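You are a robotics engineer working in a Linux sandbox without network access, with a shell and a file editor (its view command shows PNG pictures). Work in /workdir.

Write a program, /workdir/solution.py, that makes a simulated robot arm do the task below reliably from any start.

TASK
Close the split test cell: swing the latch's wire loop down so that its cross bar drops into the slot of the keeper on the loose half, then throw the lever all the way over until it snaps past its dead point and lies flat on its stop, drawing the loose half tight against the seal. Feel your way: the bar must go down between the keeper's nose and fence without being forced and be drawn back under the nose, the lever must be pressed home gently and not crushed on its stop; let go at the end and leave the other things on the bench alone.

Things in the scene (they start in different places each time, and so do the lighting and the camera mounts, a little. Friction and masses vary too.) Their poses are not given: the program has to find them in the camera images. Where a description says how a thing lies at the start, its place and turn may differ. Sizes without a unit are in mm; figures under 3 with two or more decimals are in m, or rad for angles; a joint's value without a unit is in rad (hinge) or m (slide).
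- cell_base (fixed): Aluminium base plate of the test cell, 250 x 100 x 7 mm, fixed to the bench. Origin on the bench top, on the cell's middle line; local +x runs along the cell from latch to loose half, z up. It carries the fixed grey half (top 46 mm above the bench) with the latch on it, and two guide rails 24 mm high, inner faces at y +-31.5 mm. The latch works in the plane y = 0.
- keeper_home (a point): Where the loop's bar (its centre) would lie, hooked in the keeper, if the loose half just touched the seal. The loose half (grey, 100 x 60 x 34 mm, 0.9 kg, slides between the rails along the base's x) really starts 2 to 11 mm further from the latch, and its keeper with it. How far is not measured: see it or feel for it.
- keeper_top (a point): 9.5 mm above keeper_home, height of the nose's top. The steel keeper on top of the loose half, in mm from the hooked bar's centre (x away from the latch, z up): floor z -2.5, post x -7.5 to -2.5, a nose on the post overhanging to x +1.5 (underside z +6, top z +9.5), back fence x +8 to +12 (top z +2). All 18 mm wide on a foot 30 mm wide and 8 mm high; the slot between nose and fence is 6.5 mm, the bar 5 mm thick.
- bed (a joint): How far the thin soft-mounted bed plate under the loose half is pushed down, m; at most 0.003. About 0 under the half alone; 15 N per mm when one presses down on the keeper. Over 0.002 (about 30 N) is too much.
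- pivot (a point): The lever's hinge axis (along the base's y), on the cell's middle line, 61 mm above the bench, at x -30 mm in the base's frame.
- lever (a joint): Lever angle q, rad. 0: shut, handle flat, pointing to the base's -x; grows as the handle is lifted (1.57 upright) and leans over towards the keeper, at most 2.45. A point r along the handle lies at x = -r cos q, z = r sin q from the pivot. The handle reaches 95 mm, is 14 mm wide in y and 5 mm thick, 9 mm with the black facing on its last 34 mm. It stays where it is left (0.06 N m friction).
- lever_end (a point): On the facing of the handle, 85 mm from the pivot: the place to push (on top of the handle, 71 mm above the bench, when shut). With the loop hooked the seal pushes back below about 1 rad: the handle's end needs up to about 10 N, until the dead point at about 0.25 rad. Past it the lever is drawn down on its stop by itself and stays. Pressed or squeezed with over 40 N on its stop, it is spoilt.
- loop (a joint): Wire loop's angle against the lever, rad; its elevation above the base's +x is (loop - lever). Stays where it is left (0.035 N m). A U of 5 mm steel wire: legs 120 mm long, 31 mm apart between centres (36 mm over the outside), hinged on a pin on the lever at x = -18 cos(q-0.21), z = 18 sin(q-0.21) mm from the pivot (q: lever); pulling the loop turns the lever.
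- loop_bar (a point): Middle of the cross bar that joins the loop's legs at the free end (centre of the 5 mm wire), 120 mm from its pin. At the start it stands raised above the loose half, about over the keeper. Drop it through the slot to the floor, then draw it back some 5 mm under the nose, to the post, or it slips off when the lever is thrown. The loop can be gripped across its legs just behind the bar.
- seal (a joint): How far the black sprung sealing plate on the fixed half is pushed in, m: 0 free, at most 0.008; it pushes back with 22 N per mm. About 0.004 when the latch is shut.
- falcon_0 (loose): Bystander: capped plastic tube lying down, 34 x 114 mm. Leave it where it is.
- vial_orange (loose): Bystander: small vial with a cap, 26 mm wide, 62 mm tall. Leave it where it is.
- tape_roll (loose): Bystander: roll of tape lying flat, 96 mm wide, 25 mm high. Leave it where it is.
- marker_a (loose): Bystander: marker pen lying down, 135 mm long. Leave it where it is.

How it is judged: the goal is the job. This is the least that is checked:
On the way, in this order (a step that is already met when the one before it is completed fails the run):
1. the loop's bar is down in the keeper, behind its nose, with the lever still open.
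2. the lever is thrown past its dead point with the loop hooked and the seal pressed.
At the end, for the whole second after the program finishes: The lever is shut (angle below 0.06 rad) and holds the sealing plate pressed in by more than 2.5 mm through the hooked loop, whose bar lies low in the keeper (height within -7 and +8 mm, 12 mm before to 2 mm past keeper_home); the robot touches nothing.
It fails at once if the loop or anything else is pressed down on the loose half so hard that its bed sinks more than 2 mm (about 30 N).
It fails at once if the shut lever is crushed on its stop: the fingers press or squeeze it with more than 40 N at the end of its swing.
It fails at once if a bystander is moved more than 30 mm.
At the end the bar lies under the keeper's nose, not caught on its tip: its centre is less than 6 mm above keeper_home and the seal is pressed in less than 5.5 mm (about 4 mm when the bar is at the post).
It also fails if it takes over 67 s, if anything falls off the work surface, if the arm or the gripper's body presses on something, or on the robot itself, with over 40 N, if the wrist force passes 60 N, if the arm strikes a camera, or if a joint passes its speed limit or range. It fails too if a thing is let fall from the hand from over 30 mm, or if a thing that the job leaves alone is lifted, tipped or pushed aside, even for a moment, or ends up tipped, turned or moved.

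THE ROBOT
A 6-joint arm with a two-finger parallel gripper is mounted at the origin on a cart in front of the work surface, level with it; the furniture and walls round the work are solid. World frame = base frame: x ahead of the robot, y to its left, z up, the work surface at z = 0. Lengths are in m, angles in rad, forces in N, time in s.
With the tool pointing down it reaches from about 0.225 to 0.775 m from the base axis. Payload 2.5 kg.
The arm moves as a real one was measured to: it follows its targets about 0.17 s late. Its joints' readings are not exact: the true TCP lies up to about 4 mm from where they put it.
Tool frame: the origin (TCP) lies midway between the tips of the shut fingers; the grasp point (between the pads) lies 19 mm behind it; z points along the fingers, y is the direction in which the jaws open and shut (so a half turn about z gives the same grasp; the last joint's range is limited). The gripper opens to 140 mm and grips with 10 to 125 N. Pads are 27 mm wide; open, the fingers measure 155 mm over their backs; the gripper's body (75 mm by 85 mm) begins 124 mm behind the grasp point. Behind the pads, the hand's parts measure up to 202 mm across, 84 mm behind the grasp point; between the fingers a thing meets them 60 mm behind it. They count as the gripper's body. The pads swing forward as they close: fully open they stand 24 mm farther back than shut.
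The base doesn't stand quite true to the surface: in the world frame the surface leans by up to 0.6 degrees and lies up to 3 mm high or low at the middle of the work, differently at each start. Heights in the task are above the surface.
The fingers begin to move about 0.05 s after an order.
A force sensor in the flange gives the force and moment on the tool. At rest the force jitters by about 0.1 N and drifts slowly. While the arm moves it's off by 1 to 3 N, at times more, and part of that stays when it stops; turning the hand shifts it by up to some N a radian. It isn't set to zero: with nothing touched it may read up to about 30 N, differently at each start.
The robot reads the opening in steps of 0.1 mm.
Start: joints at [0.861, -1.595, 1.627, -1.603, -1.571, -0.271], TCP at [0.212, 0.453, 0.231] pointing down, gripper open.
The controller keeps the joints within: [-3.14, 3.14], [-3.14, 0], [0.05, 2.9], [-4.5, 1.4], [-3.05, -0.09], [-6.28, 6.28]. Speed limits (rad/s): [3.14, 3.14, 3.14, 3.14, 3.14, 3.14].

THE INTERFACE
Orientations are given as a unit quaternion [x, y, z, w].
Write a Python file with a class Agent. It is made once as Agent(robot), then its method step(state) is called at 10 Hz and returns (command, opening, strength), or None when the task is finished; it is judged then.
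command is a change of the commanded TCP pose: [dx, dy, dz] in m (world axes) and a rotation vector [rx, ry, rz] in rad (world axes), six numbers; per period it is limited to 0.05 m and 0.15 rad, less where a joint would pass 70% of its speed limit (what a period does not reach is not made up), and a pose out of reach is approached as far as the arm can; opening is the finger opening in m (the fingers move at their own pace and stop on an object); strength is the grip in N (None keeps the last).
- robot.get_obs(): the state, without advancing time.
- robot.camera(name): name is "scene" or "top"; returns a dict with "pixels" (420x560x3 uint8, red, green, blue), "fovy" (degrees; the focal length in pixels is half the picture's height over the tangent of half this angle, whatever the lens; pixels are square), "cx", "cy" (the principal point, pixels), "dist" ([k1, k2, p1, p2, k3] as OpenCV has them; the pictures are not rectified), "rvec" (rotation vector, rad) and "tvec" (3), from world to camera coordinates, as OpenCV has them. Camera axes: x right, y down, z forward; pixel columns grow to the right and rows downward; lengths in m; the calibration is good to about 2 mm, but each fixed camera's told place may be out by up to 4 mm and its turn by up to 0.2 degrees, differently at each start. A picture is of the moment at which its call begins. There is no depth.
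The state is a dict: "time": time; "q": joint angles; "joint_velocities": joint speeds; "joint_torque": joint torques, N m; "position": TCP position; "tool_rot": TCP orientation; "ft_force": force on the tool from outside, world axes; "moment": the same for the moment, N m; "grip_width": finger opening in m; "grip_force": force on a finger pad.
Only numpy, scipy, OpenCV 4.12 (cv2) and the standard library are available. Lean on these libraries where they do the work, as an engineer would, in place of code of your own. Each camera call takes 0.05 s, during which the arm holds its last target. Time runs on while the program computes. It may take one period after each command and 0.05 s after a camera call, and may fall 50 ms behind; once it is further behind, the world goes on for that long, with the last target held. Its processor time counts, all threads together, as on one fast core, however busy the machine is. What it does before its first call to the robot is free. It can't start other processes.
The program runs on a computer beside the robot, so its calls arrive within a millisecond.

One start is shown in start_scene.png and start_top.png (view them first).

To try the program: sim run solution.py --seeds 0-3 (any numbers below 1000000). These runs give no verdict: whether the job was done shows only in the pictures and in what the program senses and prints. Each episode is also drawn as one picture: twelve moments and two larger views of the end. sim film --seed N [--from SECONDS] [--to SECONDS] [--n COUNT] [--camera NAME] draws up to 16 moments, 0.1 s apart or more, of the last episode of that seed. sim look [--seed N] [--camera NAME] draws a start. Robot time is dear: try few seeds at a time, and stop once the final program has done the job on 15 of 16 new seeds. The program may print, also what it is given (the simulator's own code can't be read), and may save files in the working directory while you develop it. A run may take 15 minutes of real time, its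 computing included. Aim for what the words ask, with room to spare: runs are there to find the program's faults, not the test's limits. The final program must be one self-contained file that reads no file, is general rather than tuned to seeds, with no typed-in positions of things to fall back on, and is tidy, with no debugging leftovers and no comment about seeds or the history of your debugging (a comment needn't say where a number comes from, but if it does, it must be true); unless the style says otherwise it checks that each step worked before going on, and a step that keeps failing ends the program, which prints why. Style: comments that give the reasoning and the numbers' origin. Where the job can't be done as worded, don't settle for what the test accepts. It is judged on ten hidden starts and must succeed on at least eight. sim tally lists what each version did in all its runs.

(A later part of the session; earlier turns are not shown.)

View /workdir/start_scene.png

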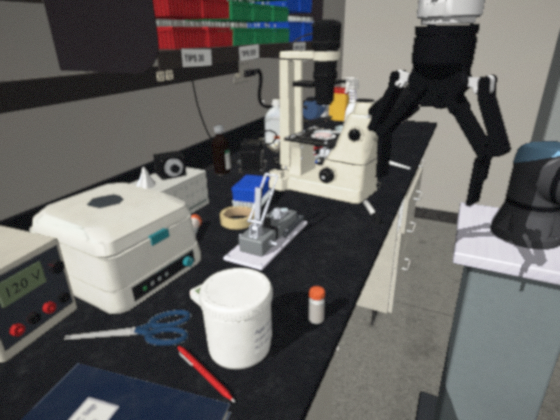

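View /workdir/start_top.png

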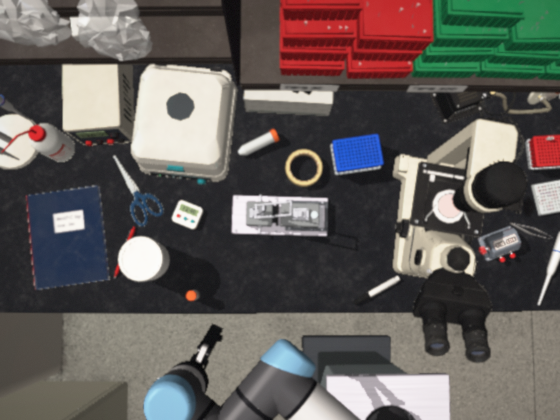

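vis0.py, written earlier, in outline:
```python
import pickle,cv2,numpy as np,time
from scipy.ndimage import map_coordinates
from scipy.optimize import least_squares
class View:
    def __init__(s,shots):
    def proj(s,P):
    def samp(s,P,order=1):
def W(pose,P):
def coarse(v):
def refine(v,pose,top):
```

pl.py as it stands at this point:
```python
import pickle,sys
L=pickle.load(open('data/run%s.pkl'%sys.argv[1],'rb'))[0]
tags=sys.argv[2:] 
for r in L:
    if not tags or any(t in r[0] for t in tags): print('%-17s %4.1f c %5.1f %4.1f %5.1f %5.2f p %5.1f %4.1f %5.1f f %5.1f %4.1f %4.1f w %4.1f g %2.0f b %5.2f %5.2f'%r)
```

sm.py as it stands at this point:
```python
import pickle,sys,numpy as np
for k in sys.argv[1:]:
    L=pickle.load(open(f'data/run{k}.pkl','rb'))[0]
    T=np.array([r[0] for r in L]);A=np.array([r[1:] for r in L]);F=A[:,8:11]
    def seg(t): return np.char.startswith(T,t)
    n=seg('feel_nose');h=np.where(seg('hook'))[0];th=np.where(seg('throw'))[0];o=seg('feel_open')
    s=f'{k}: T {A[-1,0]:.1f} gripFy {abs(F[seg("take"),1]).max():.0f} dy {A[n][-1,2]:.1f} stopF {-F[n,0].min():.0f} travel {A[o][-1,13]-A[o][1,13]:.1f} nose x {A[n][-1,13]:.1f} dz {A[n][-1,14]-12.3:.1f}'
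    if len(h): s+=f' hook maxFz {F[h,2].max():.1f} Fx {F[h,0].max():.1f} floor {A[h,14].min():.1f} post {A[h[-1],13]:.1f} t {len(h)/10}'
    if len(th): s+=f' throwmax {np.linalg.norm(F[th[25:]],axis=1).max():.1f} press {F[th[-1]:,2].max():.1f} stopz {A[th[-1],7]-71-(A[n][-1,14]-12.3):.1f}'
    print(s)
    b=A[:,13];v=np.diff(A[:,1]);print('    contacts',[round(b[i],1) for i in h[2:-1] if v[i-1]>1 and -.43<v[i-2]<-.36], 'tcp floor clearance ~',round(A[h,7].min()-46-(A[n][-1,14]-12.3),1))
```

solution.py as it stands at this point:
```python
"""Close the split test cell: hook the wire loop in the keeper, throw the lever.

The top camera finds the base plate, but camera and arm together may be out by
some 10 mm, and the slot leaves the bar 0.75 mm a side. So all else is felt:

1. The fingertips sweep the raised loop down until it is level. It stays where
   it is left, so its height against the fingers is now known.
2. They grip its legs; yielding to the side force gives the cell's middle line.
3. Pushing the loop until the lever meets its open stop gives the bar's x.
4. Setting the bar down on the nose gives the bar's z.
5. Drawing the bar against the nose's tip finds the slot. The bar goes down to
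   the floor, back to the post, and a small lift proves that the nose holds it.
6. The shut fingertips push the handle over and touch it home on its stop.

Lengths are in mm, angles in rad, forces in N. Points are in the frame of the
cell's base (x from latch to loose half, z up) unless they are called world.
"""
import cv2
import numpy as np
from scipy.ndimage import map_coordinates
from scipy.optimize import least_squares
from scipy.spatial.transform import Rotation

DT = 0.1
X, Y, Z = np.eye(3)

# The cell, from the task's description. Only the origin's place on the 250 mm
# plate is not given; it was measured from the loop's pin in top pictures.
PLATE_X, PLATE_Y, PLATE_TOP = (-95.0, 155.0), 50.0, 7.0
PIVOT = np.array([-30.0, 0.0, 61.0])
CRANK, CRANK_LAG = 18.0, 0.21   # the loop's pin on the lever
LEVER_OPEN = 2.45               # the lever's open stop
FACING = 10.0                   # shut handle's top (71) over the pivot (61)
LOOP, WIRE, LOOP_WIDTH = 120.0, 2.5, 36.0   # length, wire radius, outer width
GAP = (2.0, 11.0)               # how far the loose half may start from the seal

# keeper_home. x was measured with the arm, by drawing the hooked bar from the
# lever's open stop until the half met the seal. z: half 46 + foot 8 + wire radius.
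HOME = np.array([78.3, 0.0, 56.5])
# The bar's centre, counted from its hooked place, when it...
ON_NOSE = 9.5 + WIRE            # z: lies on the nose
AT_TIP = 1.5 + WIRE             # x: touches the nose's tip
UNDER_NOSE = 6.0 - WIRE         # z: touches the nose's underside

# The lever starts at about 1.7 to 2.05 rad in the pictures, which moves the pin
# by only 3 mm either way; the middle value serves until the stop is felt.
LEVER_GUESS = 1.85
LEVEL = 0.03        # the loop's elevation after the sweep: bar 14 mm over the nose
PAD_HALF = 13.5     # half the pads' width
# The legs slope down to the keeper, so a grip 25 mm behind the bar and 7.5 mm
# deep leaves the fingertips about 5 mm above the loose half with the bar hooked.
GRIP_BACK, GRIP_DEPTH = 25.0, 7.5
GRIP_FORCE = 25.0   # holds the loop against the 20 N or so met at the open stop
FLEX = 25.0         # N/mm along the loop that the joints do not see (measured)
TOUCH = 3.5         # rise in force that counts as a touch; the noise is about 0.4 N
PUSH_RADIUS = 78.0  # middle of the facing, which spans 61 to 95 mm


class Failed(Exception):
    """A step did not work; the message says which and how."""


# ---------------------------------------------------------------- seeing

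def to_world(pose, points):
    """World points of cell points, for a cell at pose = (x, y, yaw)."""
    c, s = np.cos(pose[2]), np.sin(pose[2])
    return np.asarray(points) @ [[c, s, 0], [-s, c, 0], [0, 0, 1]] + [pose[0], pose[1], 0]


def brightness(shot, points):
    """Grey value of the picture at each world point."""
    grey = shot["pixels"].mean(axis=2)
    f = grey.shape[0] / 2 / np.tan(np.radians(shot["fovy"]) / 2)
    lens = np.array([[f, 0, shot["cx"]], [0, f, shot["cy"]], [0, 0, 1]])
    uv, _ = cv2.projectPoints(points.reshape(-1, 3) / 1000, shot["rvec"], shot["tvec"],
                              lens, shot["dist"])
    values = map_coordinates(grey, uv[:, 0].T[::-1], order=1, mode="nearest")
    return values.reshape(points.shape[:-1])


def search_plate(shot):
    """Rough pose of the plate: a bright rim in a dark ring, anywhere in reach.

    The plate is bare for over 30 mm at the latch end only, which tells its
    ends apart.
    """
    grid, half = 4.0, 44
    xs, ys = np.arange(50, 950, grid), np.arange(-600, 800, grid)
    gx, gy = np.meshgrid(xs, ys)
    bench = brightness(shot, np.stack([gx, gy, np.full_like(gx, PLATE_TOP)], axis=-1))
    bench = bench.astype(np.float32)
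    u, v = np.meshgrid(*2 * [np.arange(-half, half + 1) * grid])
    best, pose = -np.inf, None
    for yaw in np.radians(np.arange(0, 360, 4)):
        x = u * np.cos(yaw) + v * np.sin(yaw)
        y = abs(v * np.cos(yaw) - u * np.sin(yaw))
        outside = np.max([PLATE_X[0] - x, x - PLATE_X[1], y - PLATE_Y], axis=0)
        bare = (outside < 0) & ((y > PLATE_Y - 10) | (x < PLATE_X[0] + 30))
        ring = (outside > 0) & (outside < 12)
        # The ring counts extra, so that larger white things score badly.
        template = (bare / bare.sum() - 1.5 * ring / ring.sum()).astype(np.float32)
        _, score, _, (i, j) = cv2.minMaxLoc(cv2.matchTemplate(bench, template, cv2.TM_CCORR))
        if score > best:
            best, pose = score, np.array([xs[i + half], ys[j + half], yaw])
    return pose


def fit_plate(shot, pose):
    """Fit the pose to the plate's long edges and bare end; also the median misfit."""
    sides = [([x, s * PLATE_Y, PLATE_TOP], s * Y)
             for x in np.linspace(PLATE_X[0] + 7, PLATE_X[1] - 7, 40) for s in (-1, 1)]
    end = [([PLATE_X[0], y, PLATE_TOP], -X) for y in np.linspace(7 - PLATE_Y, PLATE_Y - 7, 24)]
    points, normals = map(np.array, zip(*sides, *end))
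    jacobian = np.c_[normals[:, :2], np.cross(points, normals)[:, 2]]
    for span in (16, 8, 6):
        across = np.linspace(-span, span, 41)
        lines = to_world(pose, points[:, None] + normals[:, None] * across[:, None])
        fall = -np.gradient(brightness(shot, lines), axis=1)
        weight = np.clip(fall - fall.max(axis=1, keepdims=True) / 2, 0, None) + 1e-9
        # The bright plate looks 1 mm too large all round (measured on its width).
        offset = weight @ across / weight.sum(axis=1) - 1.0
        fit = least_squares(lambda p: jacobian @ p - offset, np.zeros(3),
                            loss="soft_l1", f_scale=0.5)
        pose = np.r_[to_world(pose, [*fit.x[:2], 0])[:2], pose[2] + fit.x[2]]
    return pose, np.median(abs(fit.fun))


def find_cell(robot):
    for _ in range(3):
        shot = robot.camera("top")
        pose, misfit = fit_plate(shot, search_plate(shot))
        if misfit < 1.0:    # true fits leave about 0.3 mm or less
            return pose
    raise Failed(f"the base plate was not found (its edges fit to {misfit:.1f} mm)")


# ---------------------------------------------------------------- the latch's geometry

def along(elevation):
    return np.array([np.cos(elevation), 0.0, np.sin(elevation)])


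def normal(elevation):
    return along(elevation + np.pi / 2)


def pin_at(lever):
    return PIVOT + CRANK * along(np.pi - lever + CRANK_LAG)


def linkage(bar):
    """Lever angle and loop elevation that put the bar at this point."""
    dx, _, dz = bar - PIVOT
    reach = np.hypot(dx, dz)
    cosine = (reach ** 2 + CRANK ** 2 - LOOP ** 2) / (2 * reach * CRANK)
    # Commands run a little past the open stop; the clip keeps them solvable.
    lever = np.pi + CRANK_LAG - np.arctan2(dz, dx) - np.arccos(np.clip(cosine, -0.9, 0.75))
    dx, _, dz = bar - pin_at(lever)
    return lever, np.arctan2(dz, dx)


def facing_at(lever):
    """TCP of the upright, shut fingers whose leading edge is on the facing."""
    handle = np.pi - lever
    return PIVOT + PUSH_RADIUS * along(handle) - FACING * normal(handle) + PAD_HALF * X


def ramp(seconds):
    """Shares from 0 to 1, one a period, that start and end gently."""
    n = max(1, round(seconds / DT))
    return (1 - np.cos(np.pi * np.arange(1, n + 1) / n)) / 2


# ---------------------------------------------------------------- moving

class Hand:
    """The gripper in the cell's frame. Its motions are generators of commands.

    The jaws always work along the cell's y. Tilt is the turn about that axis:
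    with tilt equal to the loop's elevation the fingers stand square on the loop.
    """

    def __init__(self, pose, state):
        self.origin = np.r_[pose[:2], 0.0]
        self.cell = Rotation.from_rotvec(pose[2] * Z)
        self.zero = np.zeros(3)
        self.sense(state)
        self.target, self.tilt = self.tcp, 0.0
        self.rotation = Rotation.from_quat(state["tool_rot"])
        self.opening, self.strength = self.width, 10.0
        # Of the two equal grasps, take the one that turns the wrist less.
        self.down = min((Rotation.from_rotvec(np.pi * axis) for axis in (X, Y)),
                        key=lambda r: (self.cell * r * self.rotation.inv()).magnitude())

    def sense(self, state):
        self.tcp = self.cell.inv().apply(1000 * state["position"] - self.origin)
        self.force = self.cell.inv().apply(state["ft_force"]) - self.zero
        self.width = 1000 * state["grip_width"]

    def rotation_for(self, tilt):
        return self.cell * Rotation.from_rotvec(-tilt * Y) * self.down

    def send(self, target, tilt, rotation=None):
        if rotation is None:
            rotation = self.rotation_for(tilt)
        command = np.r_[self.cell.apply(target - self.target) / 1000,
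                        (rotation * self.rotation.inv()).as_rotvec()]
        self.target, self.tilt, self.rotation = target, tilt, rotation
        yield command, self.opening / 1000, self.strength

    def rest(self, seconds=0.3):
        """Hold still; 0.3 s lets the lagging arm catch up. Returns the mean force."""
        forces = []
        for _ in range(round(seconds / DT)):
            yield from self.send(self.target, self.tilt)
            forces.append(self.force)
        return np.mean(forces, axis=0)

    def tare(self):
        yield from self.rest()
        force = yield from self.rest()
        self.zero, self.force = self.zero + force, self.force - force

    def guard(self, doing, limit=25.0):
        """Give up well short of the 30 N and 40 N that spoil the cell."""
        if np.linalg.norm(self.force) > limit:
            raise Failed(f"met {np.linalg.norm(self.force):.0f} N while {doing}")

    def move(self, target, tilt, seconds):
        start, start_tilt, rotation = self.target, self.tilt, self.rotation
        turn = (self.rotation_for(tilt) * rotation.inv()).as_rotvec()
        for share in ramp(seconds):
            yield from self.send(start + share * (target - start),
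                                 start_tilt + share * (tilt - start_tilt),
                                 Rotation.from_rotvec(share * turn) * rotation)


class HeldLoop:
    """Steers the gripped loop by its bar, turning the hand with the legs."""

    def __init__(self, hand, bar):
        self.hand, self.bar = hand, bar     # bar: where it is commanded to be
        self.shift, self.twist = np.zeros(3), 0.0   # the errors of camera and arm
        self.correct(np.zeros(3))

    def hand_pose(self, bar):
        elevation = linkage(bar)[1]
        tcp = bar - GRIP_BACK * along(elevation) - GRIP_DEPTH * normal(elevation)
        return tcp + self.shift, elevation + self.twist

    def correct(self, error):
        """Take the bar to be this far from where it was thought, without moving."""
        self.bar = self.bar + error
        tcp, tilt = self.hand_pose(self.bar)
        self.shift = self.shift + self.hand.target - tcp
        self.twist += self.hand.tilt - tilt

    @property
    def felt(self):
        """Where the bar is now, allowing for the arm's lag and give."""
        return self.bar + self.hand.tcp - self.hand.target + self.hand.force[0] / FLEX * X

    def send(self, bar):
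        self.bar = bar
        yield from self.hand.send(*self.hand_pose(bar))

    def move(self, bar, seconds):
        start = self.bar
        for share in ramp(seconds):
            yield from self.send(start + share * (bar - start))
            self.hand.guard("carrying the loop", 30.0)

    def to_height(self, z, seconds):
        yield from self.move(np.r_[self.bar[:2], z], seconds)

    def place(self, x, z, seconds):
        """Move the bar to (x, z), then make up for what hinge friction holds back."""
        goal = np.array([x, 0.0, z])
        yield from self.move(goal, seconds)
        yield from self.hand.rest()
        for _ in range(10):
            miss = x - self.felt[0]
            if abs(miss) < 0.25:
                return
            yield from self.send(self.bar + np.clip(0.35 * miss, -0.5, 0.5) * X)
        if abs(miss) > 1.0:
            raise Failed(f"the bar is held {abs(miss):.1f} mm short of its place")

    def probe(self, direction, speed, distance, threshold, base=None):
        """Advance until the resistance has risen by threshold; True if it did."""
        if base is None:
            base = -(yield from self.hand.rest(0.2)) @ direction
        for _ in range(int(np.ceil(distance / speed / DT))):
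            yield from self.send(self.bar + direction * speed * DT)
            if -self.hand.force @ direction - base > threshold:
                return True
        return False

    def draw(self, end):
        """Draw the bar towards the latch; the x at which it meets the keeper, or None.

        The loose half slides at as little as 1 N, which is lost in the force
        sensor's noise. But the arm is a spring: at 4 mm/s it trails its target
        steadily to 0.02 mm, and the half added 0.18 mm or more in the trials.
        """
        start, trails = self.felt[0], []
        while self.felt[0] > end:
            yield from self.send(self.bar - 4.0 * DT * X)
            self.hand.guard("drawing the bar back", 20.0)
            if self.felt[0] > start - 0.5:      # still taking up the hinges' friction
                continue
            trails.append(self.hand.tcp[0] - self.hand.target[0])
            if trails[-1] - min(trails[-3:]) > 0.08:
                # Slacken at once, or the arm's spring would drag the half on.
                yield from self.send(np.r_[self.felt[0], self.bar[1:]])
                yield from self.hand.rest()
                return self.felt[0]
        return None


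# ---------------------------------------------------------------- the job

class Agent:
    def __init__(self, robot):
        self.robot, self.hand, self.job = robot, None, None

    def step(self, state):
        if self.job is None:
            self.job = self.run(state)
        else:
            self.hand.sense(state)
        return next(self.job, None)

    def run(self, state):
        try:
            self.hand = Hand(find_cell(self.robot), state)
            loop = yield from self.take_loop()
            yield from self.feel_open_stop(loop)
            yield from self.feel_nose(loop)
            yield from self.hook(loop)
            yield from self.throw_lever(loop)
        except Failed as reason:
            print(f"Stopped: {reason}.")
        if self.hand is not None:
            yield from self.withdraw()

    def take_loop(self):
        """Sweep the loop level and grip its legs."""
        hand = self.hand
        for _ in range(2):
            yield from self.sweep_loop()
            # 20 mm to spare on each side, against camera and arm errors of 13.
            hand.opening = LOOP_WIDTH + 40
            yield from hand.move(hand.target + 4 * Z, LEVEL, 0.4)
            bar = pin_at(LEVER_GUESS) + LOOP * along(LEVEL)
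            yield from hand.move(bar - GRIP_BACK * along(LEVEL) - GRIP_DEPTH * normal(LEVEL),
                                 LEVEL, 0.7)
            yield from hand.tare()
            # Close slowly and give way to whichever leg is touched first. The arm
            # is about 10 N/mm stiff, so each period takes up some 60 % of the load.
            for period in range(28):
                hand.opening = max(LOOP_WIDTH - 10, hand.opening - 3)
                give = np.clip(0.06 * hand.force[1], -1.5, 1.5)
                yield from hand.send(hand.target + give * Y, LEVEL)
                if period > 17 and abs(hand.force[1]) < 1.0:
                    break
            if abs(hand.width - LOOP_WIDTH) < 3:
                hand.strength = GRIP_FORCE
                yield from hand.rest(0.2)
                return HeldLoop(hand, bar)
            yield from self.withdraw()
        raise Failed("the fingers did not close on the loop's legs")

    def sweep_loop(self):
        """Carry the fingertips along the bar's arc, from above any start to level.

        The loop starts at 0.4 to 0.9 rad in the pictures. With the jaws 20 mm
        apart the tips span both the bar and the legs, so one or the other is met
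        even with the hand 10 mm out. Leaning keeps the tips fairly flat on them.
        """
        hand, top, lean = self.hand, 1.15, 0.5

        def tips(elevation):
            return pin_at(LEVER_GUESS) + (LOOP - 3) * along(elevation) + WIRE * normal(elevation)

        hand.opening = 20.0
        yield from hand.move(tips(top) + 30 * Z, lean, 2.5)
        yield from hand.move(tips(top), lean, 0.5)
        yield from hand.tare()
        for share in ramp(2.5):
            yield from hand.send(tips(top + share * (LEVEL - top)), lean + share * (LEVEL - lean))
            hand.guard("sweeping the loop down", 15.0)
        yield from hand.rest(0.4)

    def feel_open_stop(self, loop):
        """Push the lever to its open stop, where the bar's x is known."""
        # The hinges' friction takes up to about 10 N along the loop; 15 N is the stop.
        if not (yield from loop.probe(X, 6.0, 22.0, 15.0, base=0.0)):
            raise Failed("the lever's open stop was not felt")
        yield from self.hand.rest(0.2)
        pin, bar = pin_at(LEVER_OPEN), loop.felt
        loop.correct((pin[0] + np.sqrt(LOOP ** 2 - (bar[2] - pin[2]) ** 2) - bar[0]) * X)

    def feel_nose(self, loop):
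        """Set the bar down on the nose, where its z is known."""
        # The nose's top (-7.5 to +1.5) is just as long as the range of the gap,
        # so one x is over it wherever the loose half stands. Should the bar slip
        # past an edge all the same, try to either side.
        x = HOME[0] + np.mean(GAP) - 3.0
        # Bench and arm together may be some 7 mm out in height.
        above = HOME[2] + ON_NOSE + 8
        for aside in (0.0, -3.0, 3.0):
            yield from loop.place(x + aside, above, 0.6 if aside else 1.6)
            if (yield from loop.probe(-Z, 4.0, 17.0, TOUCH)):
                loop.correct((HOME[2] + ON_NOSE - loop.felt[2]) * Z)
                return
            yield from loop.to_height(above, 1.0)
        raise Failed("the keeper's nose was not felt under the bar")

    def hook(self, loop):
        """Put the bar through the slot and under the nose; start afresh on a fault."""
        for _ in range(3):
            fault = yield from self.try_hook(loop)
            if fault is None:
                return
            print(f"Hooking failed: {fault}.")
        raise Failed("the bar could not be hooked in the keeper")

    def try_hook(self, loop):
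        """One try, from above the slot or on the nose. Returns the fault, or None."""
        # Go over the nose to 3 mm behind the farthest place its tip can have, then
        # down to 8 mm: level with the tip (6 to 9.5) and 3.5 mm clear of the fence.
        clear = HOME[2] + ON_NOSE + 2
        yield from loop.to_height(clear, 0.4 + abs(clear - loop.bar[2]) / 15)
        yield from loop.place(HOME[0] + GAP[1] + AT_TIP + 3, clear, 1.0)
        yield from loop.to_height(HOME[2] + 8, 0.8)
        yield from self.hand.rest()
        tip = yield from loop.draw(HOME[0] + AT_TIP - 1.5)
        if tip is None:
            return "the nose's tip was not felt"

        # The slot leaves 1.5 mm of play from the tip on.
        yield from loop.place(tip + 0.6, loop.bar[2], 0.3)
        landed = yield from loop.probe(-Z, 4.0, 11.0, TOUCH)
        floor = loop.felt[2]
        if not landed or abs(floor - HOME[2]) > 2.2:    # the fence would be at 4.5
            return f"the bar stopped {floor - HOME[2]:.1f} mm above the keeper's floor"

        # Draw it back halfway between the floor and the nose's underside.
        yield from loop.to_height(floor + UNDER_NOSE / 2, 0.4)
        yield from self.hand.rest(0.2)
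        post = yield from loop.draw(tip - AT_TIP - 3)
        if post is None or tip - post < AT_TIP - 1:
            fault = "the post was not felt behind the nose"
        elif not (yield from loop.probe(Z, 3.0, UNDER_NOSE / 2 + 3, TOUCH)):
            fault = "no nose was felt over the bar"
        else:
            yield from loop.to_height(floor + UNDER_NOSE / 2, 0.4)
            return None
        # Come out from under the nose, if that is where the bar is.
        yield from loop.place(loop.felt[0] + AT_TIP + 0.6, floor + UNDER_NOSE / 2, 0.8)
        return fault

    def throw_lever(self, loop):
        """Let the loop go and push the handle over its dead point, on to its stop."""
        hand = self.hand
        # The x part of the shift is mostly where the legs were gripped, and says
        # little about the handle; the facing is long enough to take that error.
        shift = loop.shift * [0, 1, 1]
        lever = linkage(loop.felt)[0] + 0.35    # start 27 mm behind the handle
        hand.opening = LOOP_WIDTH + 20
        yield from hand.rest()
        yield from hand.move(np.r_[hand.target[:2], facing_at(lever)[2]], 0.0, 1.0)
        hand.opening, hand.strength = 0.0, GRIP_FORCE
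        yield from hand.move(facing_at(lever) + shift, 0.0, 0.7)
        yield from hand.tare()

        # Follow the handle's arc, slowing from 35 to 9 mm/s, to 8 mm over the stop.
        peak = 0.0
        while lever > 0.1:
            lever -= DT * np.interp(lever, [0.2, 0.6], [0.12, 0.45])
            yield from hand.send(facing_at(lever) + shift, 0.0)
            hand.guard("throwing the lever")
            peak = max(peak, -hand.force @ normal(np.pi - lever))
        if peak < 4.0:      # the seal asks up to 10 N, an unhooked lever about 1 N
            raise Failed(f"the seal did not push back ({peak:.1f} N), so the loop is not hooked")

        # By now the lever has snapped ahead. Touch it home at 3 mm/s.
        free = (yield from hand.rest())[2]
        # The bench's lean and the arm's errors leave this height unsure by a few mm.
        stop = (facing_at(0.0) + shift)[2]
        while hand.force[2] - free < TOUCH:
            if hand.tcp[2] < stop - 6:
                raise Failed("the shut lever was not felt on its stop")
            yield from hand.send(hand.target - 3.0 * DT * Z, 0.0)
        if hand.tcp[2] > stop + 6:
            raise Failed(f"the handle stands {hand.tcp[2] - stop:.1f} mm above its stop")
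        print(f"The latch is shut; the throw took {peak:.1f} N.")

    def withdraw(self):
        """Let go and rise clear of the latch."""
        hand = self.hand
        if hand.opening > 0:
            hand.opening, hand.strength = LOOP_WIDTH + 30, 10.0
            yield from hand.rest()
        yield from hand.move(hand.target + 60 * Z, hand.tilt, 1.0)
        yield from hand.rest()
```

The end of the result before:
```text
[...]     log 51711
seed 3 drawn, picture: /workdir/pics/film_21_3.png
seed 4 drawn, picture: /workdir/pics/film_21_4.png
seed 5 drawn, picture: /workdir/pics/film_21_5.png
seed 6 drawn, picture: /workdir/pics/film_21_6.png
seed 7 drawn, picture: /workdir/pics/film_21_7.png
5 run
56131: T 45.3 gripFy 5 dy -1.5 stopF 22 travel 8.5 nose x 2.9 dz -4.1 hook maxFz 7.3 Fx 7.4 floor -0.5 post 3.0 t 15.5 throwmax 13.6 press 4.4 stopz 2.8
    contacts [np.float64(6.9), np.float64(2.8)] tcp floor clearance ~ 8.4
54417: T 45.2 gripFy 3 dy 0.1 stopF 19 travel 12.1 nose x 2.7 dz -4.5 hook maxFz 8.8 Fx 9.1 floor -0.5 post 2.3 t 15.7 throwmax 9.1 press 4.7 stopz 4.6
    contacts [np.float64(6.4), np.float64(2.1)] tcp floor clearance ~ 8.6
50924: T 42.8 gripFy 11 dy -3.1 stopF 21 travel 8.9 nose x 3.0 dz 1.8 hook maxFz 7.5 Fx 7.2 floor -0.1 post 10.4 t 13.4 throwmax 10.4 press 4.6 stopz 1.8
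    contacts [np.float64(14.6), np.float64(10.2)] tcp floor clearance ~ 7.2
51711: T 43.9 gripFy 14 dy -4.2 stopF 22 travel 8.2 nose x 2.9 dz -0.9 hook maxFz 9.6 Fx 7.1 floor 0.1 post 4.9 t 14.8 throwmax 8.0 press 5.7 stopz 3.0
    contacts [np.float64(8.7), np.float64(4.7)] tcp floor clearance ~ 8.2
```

```bash
cd /workdir; sim film --seed 4 --from 24.6 --to 25.6 --n 2 --camera top;  sim film --seed 4 --from 24.6 --to 25.6 --n 2 --camera scene
```

View /workdir/pics/film_21_4.png

```text
picture: /workdir/pics/part_2_4.png
picture: /workdir/pics/part_3_4.png
```

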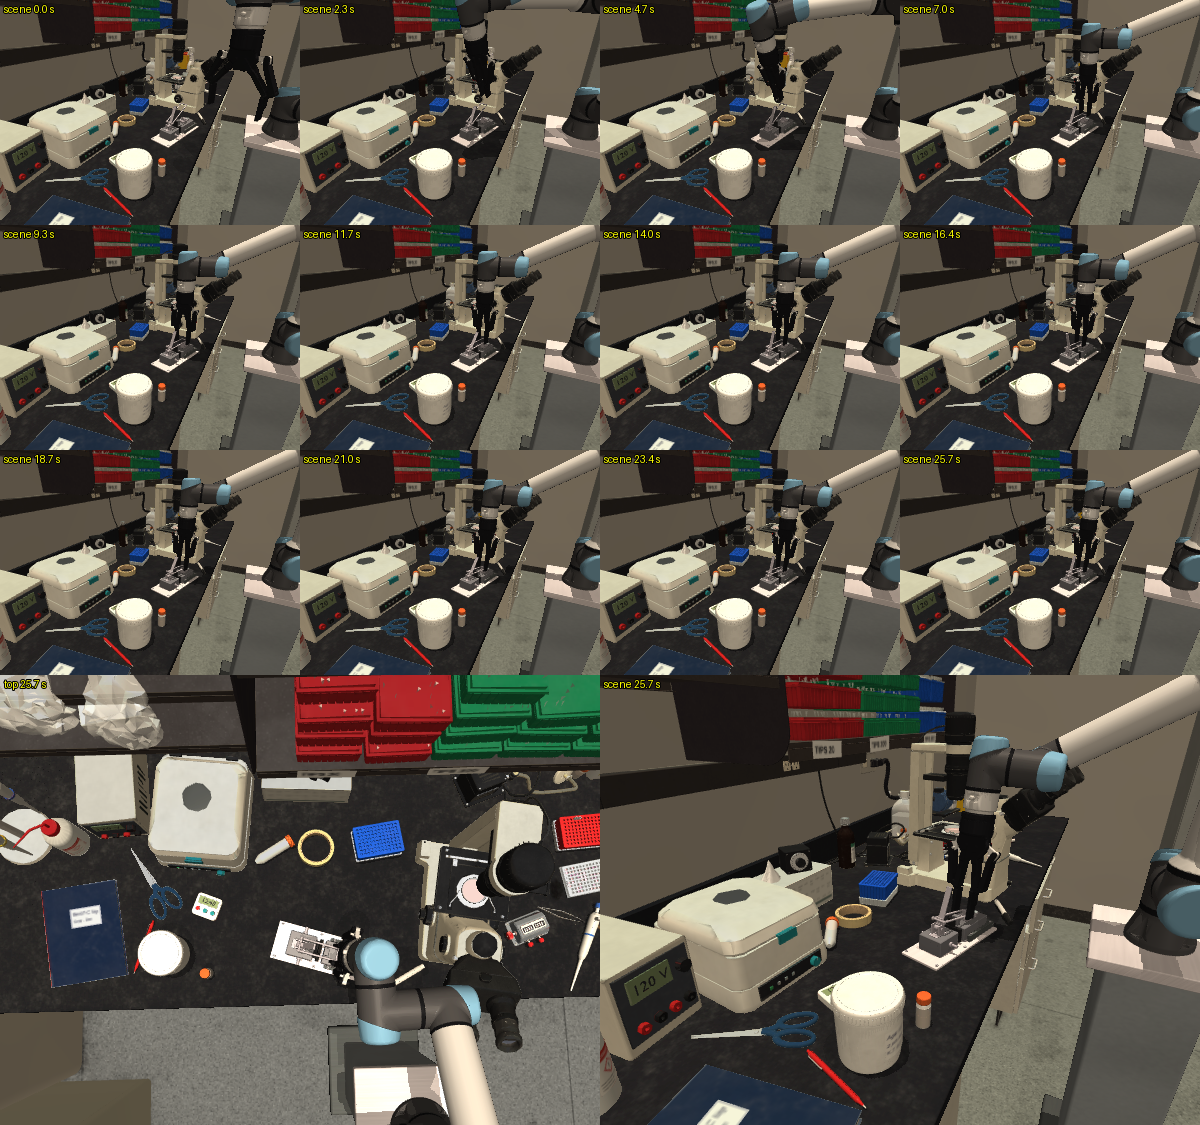

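```bash
cd /workdir; cat > clr.py <<'E'
import pickle,numpy as np,cv2
from scipy.optimize import least_squares
from scipy.spatial.transform import Rotation as Ro
from vis0 import load
t,s=load(2)
def tri(a,b):
    r=least_squares(lambda P:np.r_[t.proj(P)-np.array(a)*560/600,s.proj(P)-np.array(b)*560/600],[.3,-.1,.3]);print(r.x.round(3),abs(r.fun).max().round(1));return r.x
tip=tri((463,342),(1060-600,777-675)); root=tri((462,300),(1020-600,812-675)); lamp=tri((535,180),(953-600,712-675))
tip2=tip+[0,-.064,0];root2=root+[0,-.064,0]
def T(a,d,al,th):
    c,s_,ca,sa=np.cos(th),np.sin(th),np.cos(al),np.sin(al)
    return np.array([[c,-s_*ca,s_*sa,a*c],[s_,c*ca,-c*sa,a*s_],[0,sa,ca,d],[0,0,0,1]])
DH=[(0,.1625,np.pi/2),(-.425,0,0),(-.3922,0,0),(0,.1333,np.pi/2),(0,.0997,-np.pi/2),(0,.344,0)]
def fk(q):
    M=np.diag([-1.,-1,1,1]);o=[]
    for p,x in zip(DH,q): M=M@T(*p,x);o.append(M)
    return o
q0=np.array([0.861,-1.595,1.627,-1.603,-1.571,-0.271]);print(fk(q0)[-1][:3,3])
def clear(pose,x,z,tilt):
    R=Ro.from_rotvec([0,0,pose[2]]);P=np.r_[pose[:2],0]+R.apply([x,0,z]);a=R.apply([np.sin(tilt),0,-np.cos(tilt)])
    def f(q):
        M=fk(np.r_[q,0])[-1];return np.r_[M[:3,3]-P,M[:3,2]-a]
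    F=fk(np.r_[least_squares(f,q0[:5]).x,0]);e,w,ax=F[1][:3,3],F[2][:3,3],F[2][:3,2]
    u=np.linspace(0,1,25)[:,None]
    arm=np.vstack([e+u*(w-e),w-.02*ax+u*.15*ax,F[3][:3,3]+u*(F[4][:3,3]-F[3][:3,3])])
    D=lambda ob:np.linalg.norm(arm[:,None]-ob,axis=2).min()*1e3
    return D(np.vstack([tip+u*(root-tip),tip2+u*(root2-tip2)])),D(lamp-u*[0,0,.15])
print('crash',clear([.450,.262,4.42],.066,.056,-.15))
for k,p in enumerate([(.556,.235,4.37),(.507,.188,5.03),(.561,.221,4.77),(.49,.305,4.43),(.544,.206,4.56),(.517,.198,4.52)]): print(p,np.round(clear(p,.066,.052,-.2)))
for lean in(0,.15,.22,.3,.35,.45):
    r=[(clear([x,y,yaw],.07,.052,-.2+lean),x,y,yaw) for x in(.43,.46,.5,.57) for y in(.17,.25,.32) for yaw in(4.35,4.71,5.07)]
    print(lean,[ (round(c[0]),x,y,w) for c,x,y,w in sorted(r)[:4]],'lamp',round(min(c[0][1] for c in r)),'y=.25:',round(min(c[0][0] for c in r if c[2]>.2)))
E
python3 clr.py
```

```text
[ 0.297 -0.004  0.349] 4.1
[ 0.375 -0.029  0.257] 2.5
[ 0.58  -0.1    0.483] 1.5
[0.21271878 0.452026   0.23084758]
crash (np.float64(49.155580639843), np.float64(273.31309976252254))
(0.556, 0.235, 4.37) [ 85. 186.]
(0.507, 0.188, 5.03) [108. 151.]
(0.561, 0.221, 4.77) [115. 130.]
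(0.49, 0.305, 4.43) [ 72. 241.]
(0.544, 0.206, 4.56) [ 94. 176.]
(0.517, 0.198, 4.52) [ 76. 188.]
0 [(35, 0.46, 0.25, 4.35), (37, 0.46, 0.17, 4.35), (38, 0.43, 0.25, 4.35), (42, 0.43, 0.32, 4.35)] lamp 82 y=.25: 35
0.15 [(46, 0.43, 0.17, 4.35), (48, 0.43, 0.25, 4.35), (50, 0.46, 0.17, 4.35), (50, 0.43, 0.17, 4.71)] lamp 100 y=.25: 48
0.22 [(47, 0.43, 0.17, 4.35), (53, 0.43, 0.17, 4.71), (59, 0.46, 0.17, 4.35), (65, 0.43, 0.25, 4.35)] lamp 111 y=.25: 65
0.3 [(53, 0.43, 0.17, 4.35), (56, 0.43, 0.17, 4.71), (60, 0.43, 0.17, 5.07), (68, 0.46, 0.17, 4.35)] lamp 127 y=.25: 88
0.35 [(59, 0.43, 0.17, 4.71), (59, 0.43, 0.17, 5.07), (60, 0.43, 0.17, 4.35), (73, 0.46, 0.17, 5.07)] lamp 137 y=.25: 104
0.45 [(61, 0.43, 0.17, 5.07), (70, 0.43, 0.17, 4.71), (76, 0.46, 0.17, 5.07), (79, 0.43, 0.17, 4.35)] lamp 152 y=.25: 118
```

```bash
cd /workdir; python3 - <<'E'
s=open('solution.py').read()
s=s.replace('''# The legs slope down to the keeper, so a grip 25 mm behind the bar and 7.5 mm
# deep leaves the fingertips about 5 mm above the loose half with the bar hooked.
GRIP_BACK, GRIP_DEPTH = 25.0, 7.5
''','''# The legs slope down to the keeper, so a grip 20 mm behind the bar and 7.5 mm
# deep leaves the fingertips about 5 mm above the loose half with the bar hooked.
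GRIP_BACK, GRIP_DEPTH = 20.0, 7.5
# Square on the hooked loop, the hand would lean 0.2 rad out beyond the loose half
# and carry the forearm to the microscope there. Gripping with this lean towards
# the latch moves the wrist 100 mm back; much more would bring the hand to the lever.
GRIP_LEAN = 0.3
''')
s=s.replace('''            yield from hand.move(hand.target + 4 * Z, LEVEL, 0.4)
            bar = pin_at(LEVER_GUESS) + LOOP * along(LEVEL)
            yield from hand.move(bar - GRIP_BACK * along(LEVEL) - GRIP_DEPTH * normal(LEVEL),
                                 LEVEL, 0.7)
''','''            yield from hand.move(hand.target + 4 * Z, hand.tilt, 0.4)
            bar = pin_at(LEVER_GUESS) + LOOP * along(LEVEL)
            yield from hand.move(grip_point(bar), LEVEL + GRIP_LEAN, 1.0)
''').replace("give * Y, LEVEL)","give * Y, hand.tilt)")
s=s.replace('''def facing_at(''','''def grip_point(bar):
    """TCP that holds the loop's legs when the bar is at this point."""
    elevation = linkage(bar)[1]
    return bar - GRIP_BACK * along(elevation) - GRIP_DEPTH * normal(elevation)


def facing_at(''')
s=s.replace('''        elevation = linkage(bar)[1]
        tcp = bar - GRIP_BACK * along(elevation) - GRIP_DEPTH * normal(elevation)
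        return tcp + self.shift, elevation + self.twist''','''        return grip_point(bar) + self.shift, linkage(bar)[1] + self.lean''')
s=s.replace("self.shift, self.twist = np.zeros(3), 0.0   # the errors of camera and arm","""# The hand's true pose less its pose in the model: the errors of camera and
        # arm, and its lean on the legs.
        self.shift, self.lean = np.zeros(3), 0.0""").replace("self.twist","self.lean")
s=s.replace('''        shift = loop.shift * [0, 1, 1]
''','''        # In the trials the shut handle was felt some 2.5 mm above the z part's figure.
        shift = loop.shift * [0, 1, 1] + 2.5 * Z
''').replace("stop - 6:","stop - 5:").replace("stop + 6:","stop + 5:")
open('solution.py','w').write(s)
E
python3 pl.py 56131 throw_leve/send | awk 'NR%2==0' | head -24 | cut -c18-85
cat >> clr.py <<'E'
print('sweep end',[(x,y,round(clear([x,y,4.35],.09,.083,.03)[0])) for x in(.44,.46,.5) for y in(.17,.25)])
E
python3 clr.py | tail -1
mk(){ cat solution.py logger.py > dev.py; cat >> dev.py <<E
_fc=find_cell
def find_cell(r):
    p=_fc(r); return np.r_[to_world(p,[$1,$2,0])[:2],p[2]]
E
}
mk 0 0; sim run dev.py --seeds 4-4 | tee out.txt; mk -10 6; sim run dev.py --seeds 11-11 | tee -a out.txt;  mk 10 -6; sim run dev.py --seeds 9-9 | tee -a out.txt; python3 sm.py $(grep ' log ' out.txt | awk '{print $2}')
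```

```text
 36.9 c  -3.0 -1.5 135.3  0.00 p   3.6 -1.5 133.9 f   0.2 -0.1  0.0 
 37.1 c -10.0 -1.5 136.2  0.00 p  -1.2 -1.5 135.0 f   0.9  1.2 -0.3 
 37.3 c -17.1 -1.5 136.5  0.00 p  -8.0 -1.5 136.0 f   0.2  0.5  0.5 
 37.5 c -24.2 -1.5 136.1  0.00 p -15.1 -1.5 136.4 f   0.4  0.6  0.2 
 37.7 c -31.2 -1.5 135.1  0.00 p -22.1 -1.5 136.2 f   0.8 -0.6 -0.4 
 37.9 c -38.1 -1.5 133.5  0.00 p -29.0 -1.5 135.4 f   1.0 -0.7  1.5 
 38.1 c -44.8 -1.5 131.2  0.00 p -35.9 -1.4 134.1 f   1.8 -0.5  1.9 
 38.3 c -51.2 -1.5 128.4  0.00 p -42.7 -1.3 132.1 f   1.3 -0.3  2.3 
 38.5 c -57.4 -1.5 125.0  0.00 p -49.2 -1.2 129.7 f   3.2 -1.3  6.6 
 38.7 c -63.3 -1.5 121.0  0.00 p -55.5 -1.2 126.7 f   2.2 -1.6  9.1 
 38.9 c -68.8 -1.5 116.6  0.00 p -61.7 -1.1 123.2 f   1.3 -3.9 11.9 
 39.1 c -73.9 -1.5 111.6  0.00 p -67.5 -1.0 119.0 f  -0.1 -2.6 13.2 
 39.3 c -78.4 -1.5 106.4  0.00 p -72.9 -1.0 114.3 f  -1.1 -2.2 12.9 
 39.5 c -81.9 -1.5 101.5  0.00 p -77.7 -1.0 109.1 f  -2.4 -1.1 11.8 
 39.7 c -84.6 -1.5  97.2  0.00 p -81.6 -1.0 104.0 f  -2.0 -1.2 10.0 
 39.9 c -86.6 -1.5  93.5  0.00 p -84.5 -1.0  99.4 f  -3.1 -0.7  8.0 
 40.1 c -88.2 -1.5  90.2  0.00 p -86.6 -1.0  95.3 f  -2.8  1.2  6.2 
 40.3 c -89.3 -1.5  87.5  0.00 p -88.1 -1.1  91.8 f  -1.7  0.4  3.9 
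 40.5 c -90.3 -1.5  85.1  0.00 p -89.3 -1.2  88.7 f  -0.4  0.8  3.3 
 40.7 c -91.0 -1.5  83.1  0.00 p -90.2 -1.3  86.1 f  -0.7 -0.3  1.8 
 40.9 c -91.6 -1.5  81.3  0.00 p -90.8 -1.4  83.8 f  -0.7 -0.1  1.4 
 41.1 c -92.1 -1.5  79.5  0.00 p -91.4 -1.5  81.8 f   0.2 -0.5  0.9 
 41.3 c -92.6 -1.5  77.7  0.00 p -91.9 -1.5  80.0 f   0.3  0.2  0.2 
 41.5 c -93.1 -1.5  75.8  0.00 p -92.5 -1.5  78.2 f   0.3 -0.5  0.1 
sweep end [(0.44, 0.17, 78), (0.44, 0.25, 86), (0.46, 0.17, 82), (0.46, 0.25, 95), (0.5, 0.17, 101), (0.5, 0.25, 113)]
seed 4: ran (44.93 s, 0.08 s of it while the program computed)
  peaks (forces smoothed over 0.04 s; joint_speed as a share of its limit): {'wrist_N': 21.67, 'joint_speed': 0.14}
  printed:
    The latch is shut; the throw took 8.5 N.
    log 45021
seed 4 drawn, picture: /workdir/pics/film_22_4.png
1 run
seed 11: ran (46.85 s, 0.1 s of it while the program computed)
  peaks (forces smoothed over 0.04 s; joint_speed as a share of its limit): {'wrist_N': 21.35, 'joint_speed': 0.16}
  printed:
    The latch is shut; the throw took 6.3 N.
    log 47736
seed 11 drawn, picture: /workdir/pics/film_23_11.png
1 run
seed 9: ran (47.66 s, 0.21 s of it while the program computed)
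  peaks (forces smoothed over 0.04 s; joint_speed as a share of its limit): {'wrist_N': 21.61, 'joint_speed': 0.18}
  printed:
    The latch is shut; the throw took 11.9 N.
    log 48692
seed 9 drawn, picture: /workdir/pics/film_24_9.png
1 run
45021: T 43.5 gripFy 9 dy 2.1 stopF 22 travel 7.8 nose x 3.1 dz 2.9 hook maxFz 10.2 Fx 9.4 floor 0.1 post 7.7 t 14.0 throwmax 10.2 press 5.1 stopz 1.1
    contacts [np.float64(11.5), np.float64(7.6)] tcp floor clearance ~ 6.5
47736: T 45.5 gripFy 14 dy -4.0 stopF 22 travel 7.3 nose x 3.0 dz -3.1 hook maxFz 10.0 Fx 8.6 floor 1.3 post 3.5 t 14.5 throwmax 9.7 press 4.7 stopz 0.8
    contacts [np.float64(7.9), np.float64(3.5)] tcp floor clearance ~ 8.7
48692: T 46.3 gripFy 5 dy -0.3 stopF 22 travel 12.4 nose x 2.8 dz -3.0 hook maxFz 6.2 Fx 8.3 floor -1.9 post 8.0 t 14.7 throwmax 14.1 press 4.8 stopz 3.2
    contacts [np.float64(12.2), np.float64(7.7)] tcp floor clearance ~ 5.8
```

```bash
cd /workdir; python3 - <<'E'
s=open('solution.py').read()
s=s.replace("loop.probe(-Z, 4.0, 11.0, TOUCH)","loop.probe(-Z, 4.0, 13.0, TOUCH)")
s=s.replace("if not landed or abs(floor - HOME[2]) > 2.2:    # the fence would be at 4.5","if not landed or floor - HOME[2] > 2.5:     # on the fence it would be 4.5")
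s=s.replace('''            return f"the bar stopped {floor - HOME[2]:.1f} mm above the keeper's floor"''','''            return f"the bar did not land on the keeper's floor ({floor - HOME[2]:+.1f} mm)"''')
open('solution.py','w').write(s)
E
cat solution.py logger.py > dev.py; cat >> dev.py <<'E'
_d=HeldLoop.draw;n=[0]
def draw(s,end):
    n[0]+=1
    t=yield from _d(s,end)
    return t+4 if n[0]==1 else t
HeldLoop.draw=draw
E
sim run dev.py --seeds 8-8 | tee out.txt; python3 sm.py $(grep ' log ' out.txt | awk '{print $2}'); sed -n 1,60p solution.py; sed -n 195,400p solution.py
```

```text
seed 8: ran (54.48 s, 0.12 s of it while the program computed)
  peaks (forces smoothed over 0.04 s; joint_speed as a share of its limit): {'wrist_N': 21.2, 'joint_speed': 0.17}
  printed:
    Hooking failed: the bar did not land on the keeper's floor (+4.3 mm).
    The latch is shut; the throw took 9.1 N.
    log 46265
seed 8 drawn, picture: /workdir/pics/film_25_8.png
1 run
46265: T 53.1 gripFy 3 dy -0.1 stopF 22 travel 12.0 nose x 2.9 dz -2.0 hook maxFz 8.2 Fx 8.5 floor -0.3 post 9.5 t 21.5 throwmax 12.0 press 5.2 stopz 2.7
    contacts [np.float64(13.7), np.float64(13.5), np.float64(9.3)] tcp floor clearance ~ 7.0
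"""Close the split test cell: hook the wire loop in the keeper, throw the lever.

The top camera finds the base plate, but camera and arm together may be out by
some 10 mm, and the slot leaves the bar 0.75 mm a side. So all else is felt:

1. The fingertips sweep the raised loop down until it is level. It stays where
   it is left, so its height against the fingers is now known.
2. They grip its legs; yielding to the side force gives the cell's middle line.
3. Pushing the loop until the lever meets its open stop gives the bar's x.
4. Setting the bar down on the nose gives the bar's z.
5. Drawing the bar against the nose's tip finds the slot. The bar goes down to
   the floor, back to the post, and a small lift proves that the nose holds it.
6. The shut fingertips push the handle over and touch it home on its stop.

Lengths are in mm, angles in rad, forces in N. Points are in the frame of the
cell's base (x from latch to loose half, z up) unless they are called world.
"""
import cv2
import numpy as np
from scipy.ndimage import map_coordinates
from scipy.optimize import least_squares
from scipy.spatial.transform import Rotation

DT = 0.1
X, Y, Z = np.eye(3)

# The cell, from the task's description. Only the origin's place on the 250 mm
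# plate is not given; it was measured from the loop's pin in top pictures.
PLATE_X, PLATE_Y, PLATE_TOP = (-95.0, 155.0), 50.0, 7.0
PIVOT = np.array([-30.0, 0.0, 61.0])
CRANK, CRANK_LAG = 18.0, 0.21   # the loop's pin on the lever
LEVER_OPEN = 2.45               # the lever's open stop
FACING = 10.0                   # shut handle's top (71) over the pivot (61)
LOOP, WIRE, LOOP_WIDTH = 120.0, 2.5, 36.0   # length, wire radius, outer width
GAP = (2.0, 11.0)               # how far the loose half may start from the seal

# keeper_home. x was measured with the arm, by drawing the hooked bar from the
# lever's open stop until the half met the seal. z: half 46 + foot 8 + wire radius.
HOME = np.array([78.3, 0.0, 56.5])
# The bar's centre, counted from its hooked place, when it...
ON_NOSE = 9.5 + WIRE            # z: lies on the nose
AT_TIP = 1.5 + WIRE             # x: touches the nose's tip
UNDER_NOSE = 6.0 - WIRE         # z: touches the nose's underside

# The lever starts at about 1.7 to 2.05 rad in the pictures, which moves the pin
# by only 3 mm either way; the middle value serves until the stop is felt.
LEVER_GUESS = 1.85
LEVEL = 0.03        # the loop's elevation after the sweep: bar 14 mm over the nose
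PAD_HALF = 13.5     # half the pads' width
# The legs slope down to the keeper, so a grip 20 mm behind the bar and 7.5 mm
# deep leaves the fingertips about 5 mm above the loose half with the bar hooked.
GRIP_BACK, GRIP_DEPTH = 20.0, 7.5
# Square on the hooked loop, the hand would lean 0.2 rad out beyond the loose half
# and carry the forearm to the microscope there. Gripping with this lean towards
# the latch moves the wrist 100 mm back; much more would bring the hand to the lever.
GRIP_LEAN = 0.3
GRIP_FORCE = 25.0   # holds the loop against the 20 N or so met at the open stop
FLEX = 25.0         # N/mm along the loop that the joints do not see (measured)
TOUCH = 3.5         # rise in force that counts as a touch; the noise is about 0.4 N
PUSH_RADIUS = 78.0  # middle of the facing, which spans 61 to 95 mm
        self.origin = np.r_[pose[:2], 0.0]
        self.cell = Rotation.from_rotvec(pose[2] * Z)
        self.zero = np.zeros(3)
        self.sense(state)
        self.target, self.tilt = self.tcp, 0.0
        self.rotation = Rotation.from_quat(state["tool_rot"])
        self.opening, self.strength = self.width, 10.0
        # Of the two equal grasps, take the one that turns the wrist less.
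        self.down = min((Rotation.from_rotvec(np.pi * axis) for axis in (X, Y)),
                        key=lambda r: (self.cell * r * self.rotation.inv()).magnitude())

    def sense(self, state):
        self.tcp = self.cell.inv().apply(1000 * state["position"] - self.origin)
        self.force = self.cell.inv().apply(state["ft_force"]) - self.zero
        self.width = 1000 * state["grip_width"]

    def rotation_for(self, tilt):
        return self.cell * Rotation.from_rotvec(-tilt * Y) * self.down

    def send(self, target, tilt, rotation=None):
        if rotation is None:
            rotation = self.rotation_for(tilt)
        command = np.r_[self.cell.apply(target - self.target) / 1000,
                        (rotation * self.rotation.inv()).as_rotvec()]
        self.target, self.tilt, self.rotation = target, tilt, rotation
        yield command, self.opening / 1000, self.strength

    def rest(self, seconds=0.3):
        """Hold still; 0.3 s lets the lagging arm catch up. Returns the mean force."""
        forces = []
        for _ in range(round(seconds / DT)):
            yield from self.send(self.target, self.tilt)
            forces.append(self.force)
        return np.mean(forces, axis=0)

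    def tare(self):
        yield from self.rest()
        force = yield from self.rest()
        self.zero, self.force = self.zero + force, self.force - force

    def guard(self, doing, limit=25.0):
        """Give up well short of the 30 N and 40 N that spoil the cell."""
        if np.linalg.norm(self.force) > limit:
            raise Failed(f"met {np.linalg.norm(self.force):.0f} N while {doing}")

    def move(self, target, tilt, seconds):
        start, start_tilt, rotation = self.target, self.tilt, self.rotation
        turn = (self.rotation_for(tilt) * rotation.inv()).as_rotvec()
        for share in ramp(seconds):
            yield from self.send(start + share * (target - start),
                                 start_tilt + share * (tilt - start_tilt),
                                 Rotation.from_rotvec(share * turn) * rotation)


class HeldLoop:
    """Steers the gripped loop by its bar, turning the hand with the legs."""

    def __init__(self, hand, bar):
        self.hand, self.bar = hand, bar     # bar: where it is commanded to be
        # The hand's true pose less its pose in the model: the errors of camera and
        # arm, and its lean on the legs.
        self.shift, self.lean = np.zeros(3), 0.0
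        self.correct(np.zeros(3))

    def hand_pose(self, bar):
        return grip_point(bar) + self.shift, linkage(bar)[1] + self.lean

    def correct(self, error):
        """Take the bar to be this far from where it was thought, without moving."""
        self.bar = self.bar + error
        tcp, tilt = self.hand_pose(self.bar)
        self.shift = self.shift + self.hand.target - tcp
        self.lean += self.hand.tilt - tilt

    @property
    def felt(self):
        """Where the bar is now, allowing for the arm's lag and give."""
        return self.bar + self.hand.tcp - self.hand.target + self.hand.force[0] / FLEX * X

    def send(self, bar):
        self.bar = bar
        yield from self.hand.send(*self.hand_pose(bar))

    def move(self, bar, seconds):
        start = self.bar
        for share in ramp(seconds):
            yield from self.send(start + share * (bar - start))
            self.hand.guard("carrying the loop", 30.0)

    def to_height(self, z, seconds):
        yield from self.move(np.r_[self.bar[:2], z], seconds)

    def place(self, x, z, seconds):
        """Move the bar to (x, z), then make up for what hinge friction holds back."""
        goal = np.array([x, 0.0, z])
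        yield from self.move(goal, seconds)
        yield from self.hand.rest()
        for _ in range(10):
            miss = x - self.felt[0]
            if abs(miss) < 0.25:
                return
            yield from self.send(self.bar + np.clip(0.35 * miss, -0.5, 0.5) * X)
        if abs(miss) > 1.0:
            raise Failed(f"the bar is held {abs(miss):.1f} mm short of its place")

    def probe(self, direction, speed, distance, threshold, base=None):
        """Advance until the resistance has risen by threshold; True if it did."""
        if base is None:
            base = -(yield from self.hand.rest(0.2)) @ direction
        for _ in range(int(np.ceil(distance / speed / DT))):
            yield from self.send(self.bar + direction * speed * DT)
            if -self.hand.force @ direction - base > threshold:
                return True
        return False

    def draw(self, end):
        """Draw the bar towards the latch; the x at which it meets the keeper, or None.

        The loose half slides at as little as 1 N, which is lost in the force
        sensor's noise. But the arm is a spring: at 4 mm/s it trails its target
        steadily to 0.02 mm, and the half added 0.18 mm or more in the trials.
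        """
        start, trails = self.felt[0], []
        while self.felt[0] > end:
            yield from self.send(self.bar - 4.0 * DT * X)
            self.hand.guard("drawing the bar back", 20.0)
            if self.felt[0] > start - 0.5:      # still taking up the hinges' friction
                continue
            trails.append(self.hand.tcp[0] - self.hand.target[0])
            if trails[-1] - min(trails[-3:]) > 0.08:
                # Slacken at once, or the arm's spring would drag the half on.
                yield from self.send(np.r_[self.felt[0], self.bar[1:]])
                yield from self.hand.rest()
                return self.felt[0]
        return None


# ---------------------------------------------------------------- the job

class Agent:
    def __init__(self, robot):
        self.robot, self.hand, self.job = robot, None, None

    def step(self, state):
        if self.job is None:
            self.job = self.run(state)
        else:
            self.hand.sense(state)
        return next(self.job, None)

    def run(self, state):
        try:
            self.hand = Hand(find_cell(self.robot), state)
            loop = yield from self.take_loop()
            yield from self.feel_open_stop(loop)
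            yield from self.feel_nose(loop)
            yield from self.hook(loop)
            yield from self.throw_lever(loop)
        except Failed as reason:
            print(f"Stopped: {reason}.")
        if self.hand is not None:
            yield from self.withdraw()

    def take_loop(self):
        """Sweep the loop level and grip its legs."""
        hand = self.hand
        for _ in range(2):
            yield from self.sweep_loop()
            # 20 mm to spare on each side, against camera and arm errors of 13.
            hand.opening = LOOP_WIDTH + 40
            yield from hand.move(hand.target + 4 * Z, hand.tilt, 0.4)
            bar = pin_at(LEVER_GUESS) + LOOP * along(LEVEL)
            yield from hand.move(grip_point(bar), LEVEL + GRIP_LEAN, 1.0)
            yield from hand.tare()
            # Close slowly and give way to whichever leg is touched first. The arm
            # is about 10 N/mm stiff, so each period takes up some 60 % of the load.
            for period in range(28):
                hand.opening = max(LOOP_WIDTH - 10, hand.opening - 3)
                give = np.clip(0.06 * hand.force[1], -1.5, 1.5)
                yield from hand.send(hand.target + give * Y, hand.tilt)
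                if period > 17 and abs(hand.force[1]) < 1.0:
                    break
            if abs(hand.width - LOOP_WIDTH) < 3:
                hand.strength = GRIP_FORCE
                yield from hand.rest(0.2)
                return HeldLoop(hand, bar)
            yield from self.withdraw()
        raise Failed("the fingers did not close on the loop's legs")

    def sweep_loop(self):
        """Carry the fingertips along the bar's arc, from above any start to level.

        The loop starts at 0.4 to 0.9 rad in the pictures. With the jaws 20 mm
        apart the tips span both the bar and the legs, so one or the other is met
        even with the hand 10 mm out. Leaning keeps the tips fairly flat on them.
        """
        hand, top, lean = self.hand, 1.15, 0.5

        def tips(elevation):
            return pin_at(LEVER_GUESS) + (LOOP - 3) * along(elevation) + WIRE * normal(elevation)

        hand.opening = 20.0
        yield from hand.move(tips(top) + 30 * Z, lean, 2.5)
        yield from hand.move(tips(top), lean, 0.5)
        yield from hand.tare()
        for share in ramp(2.5):
```

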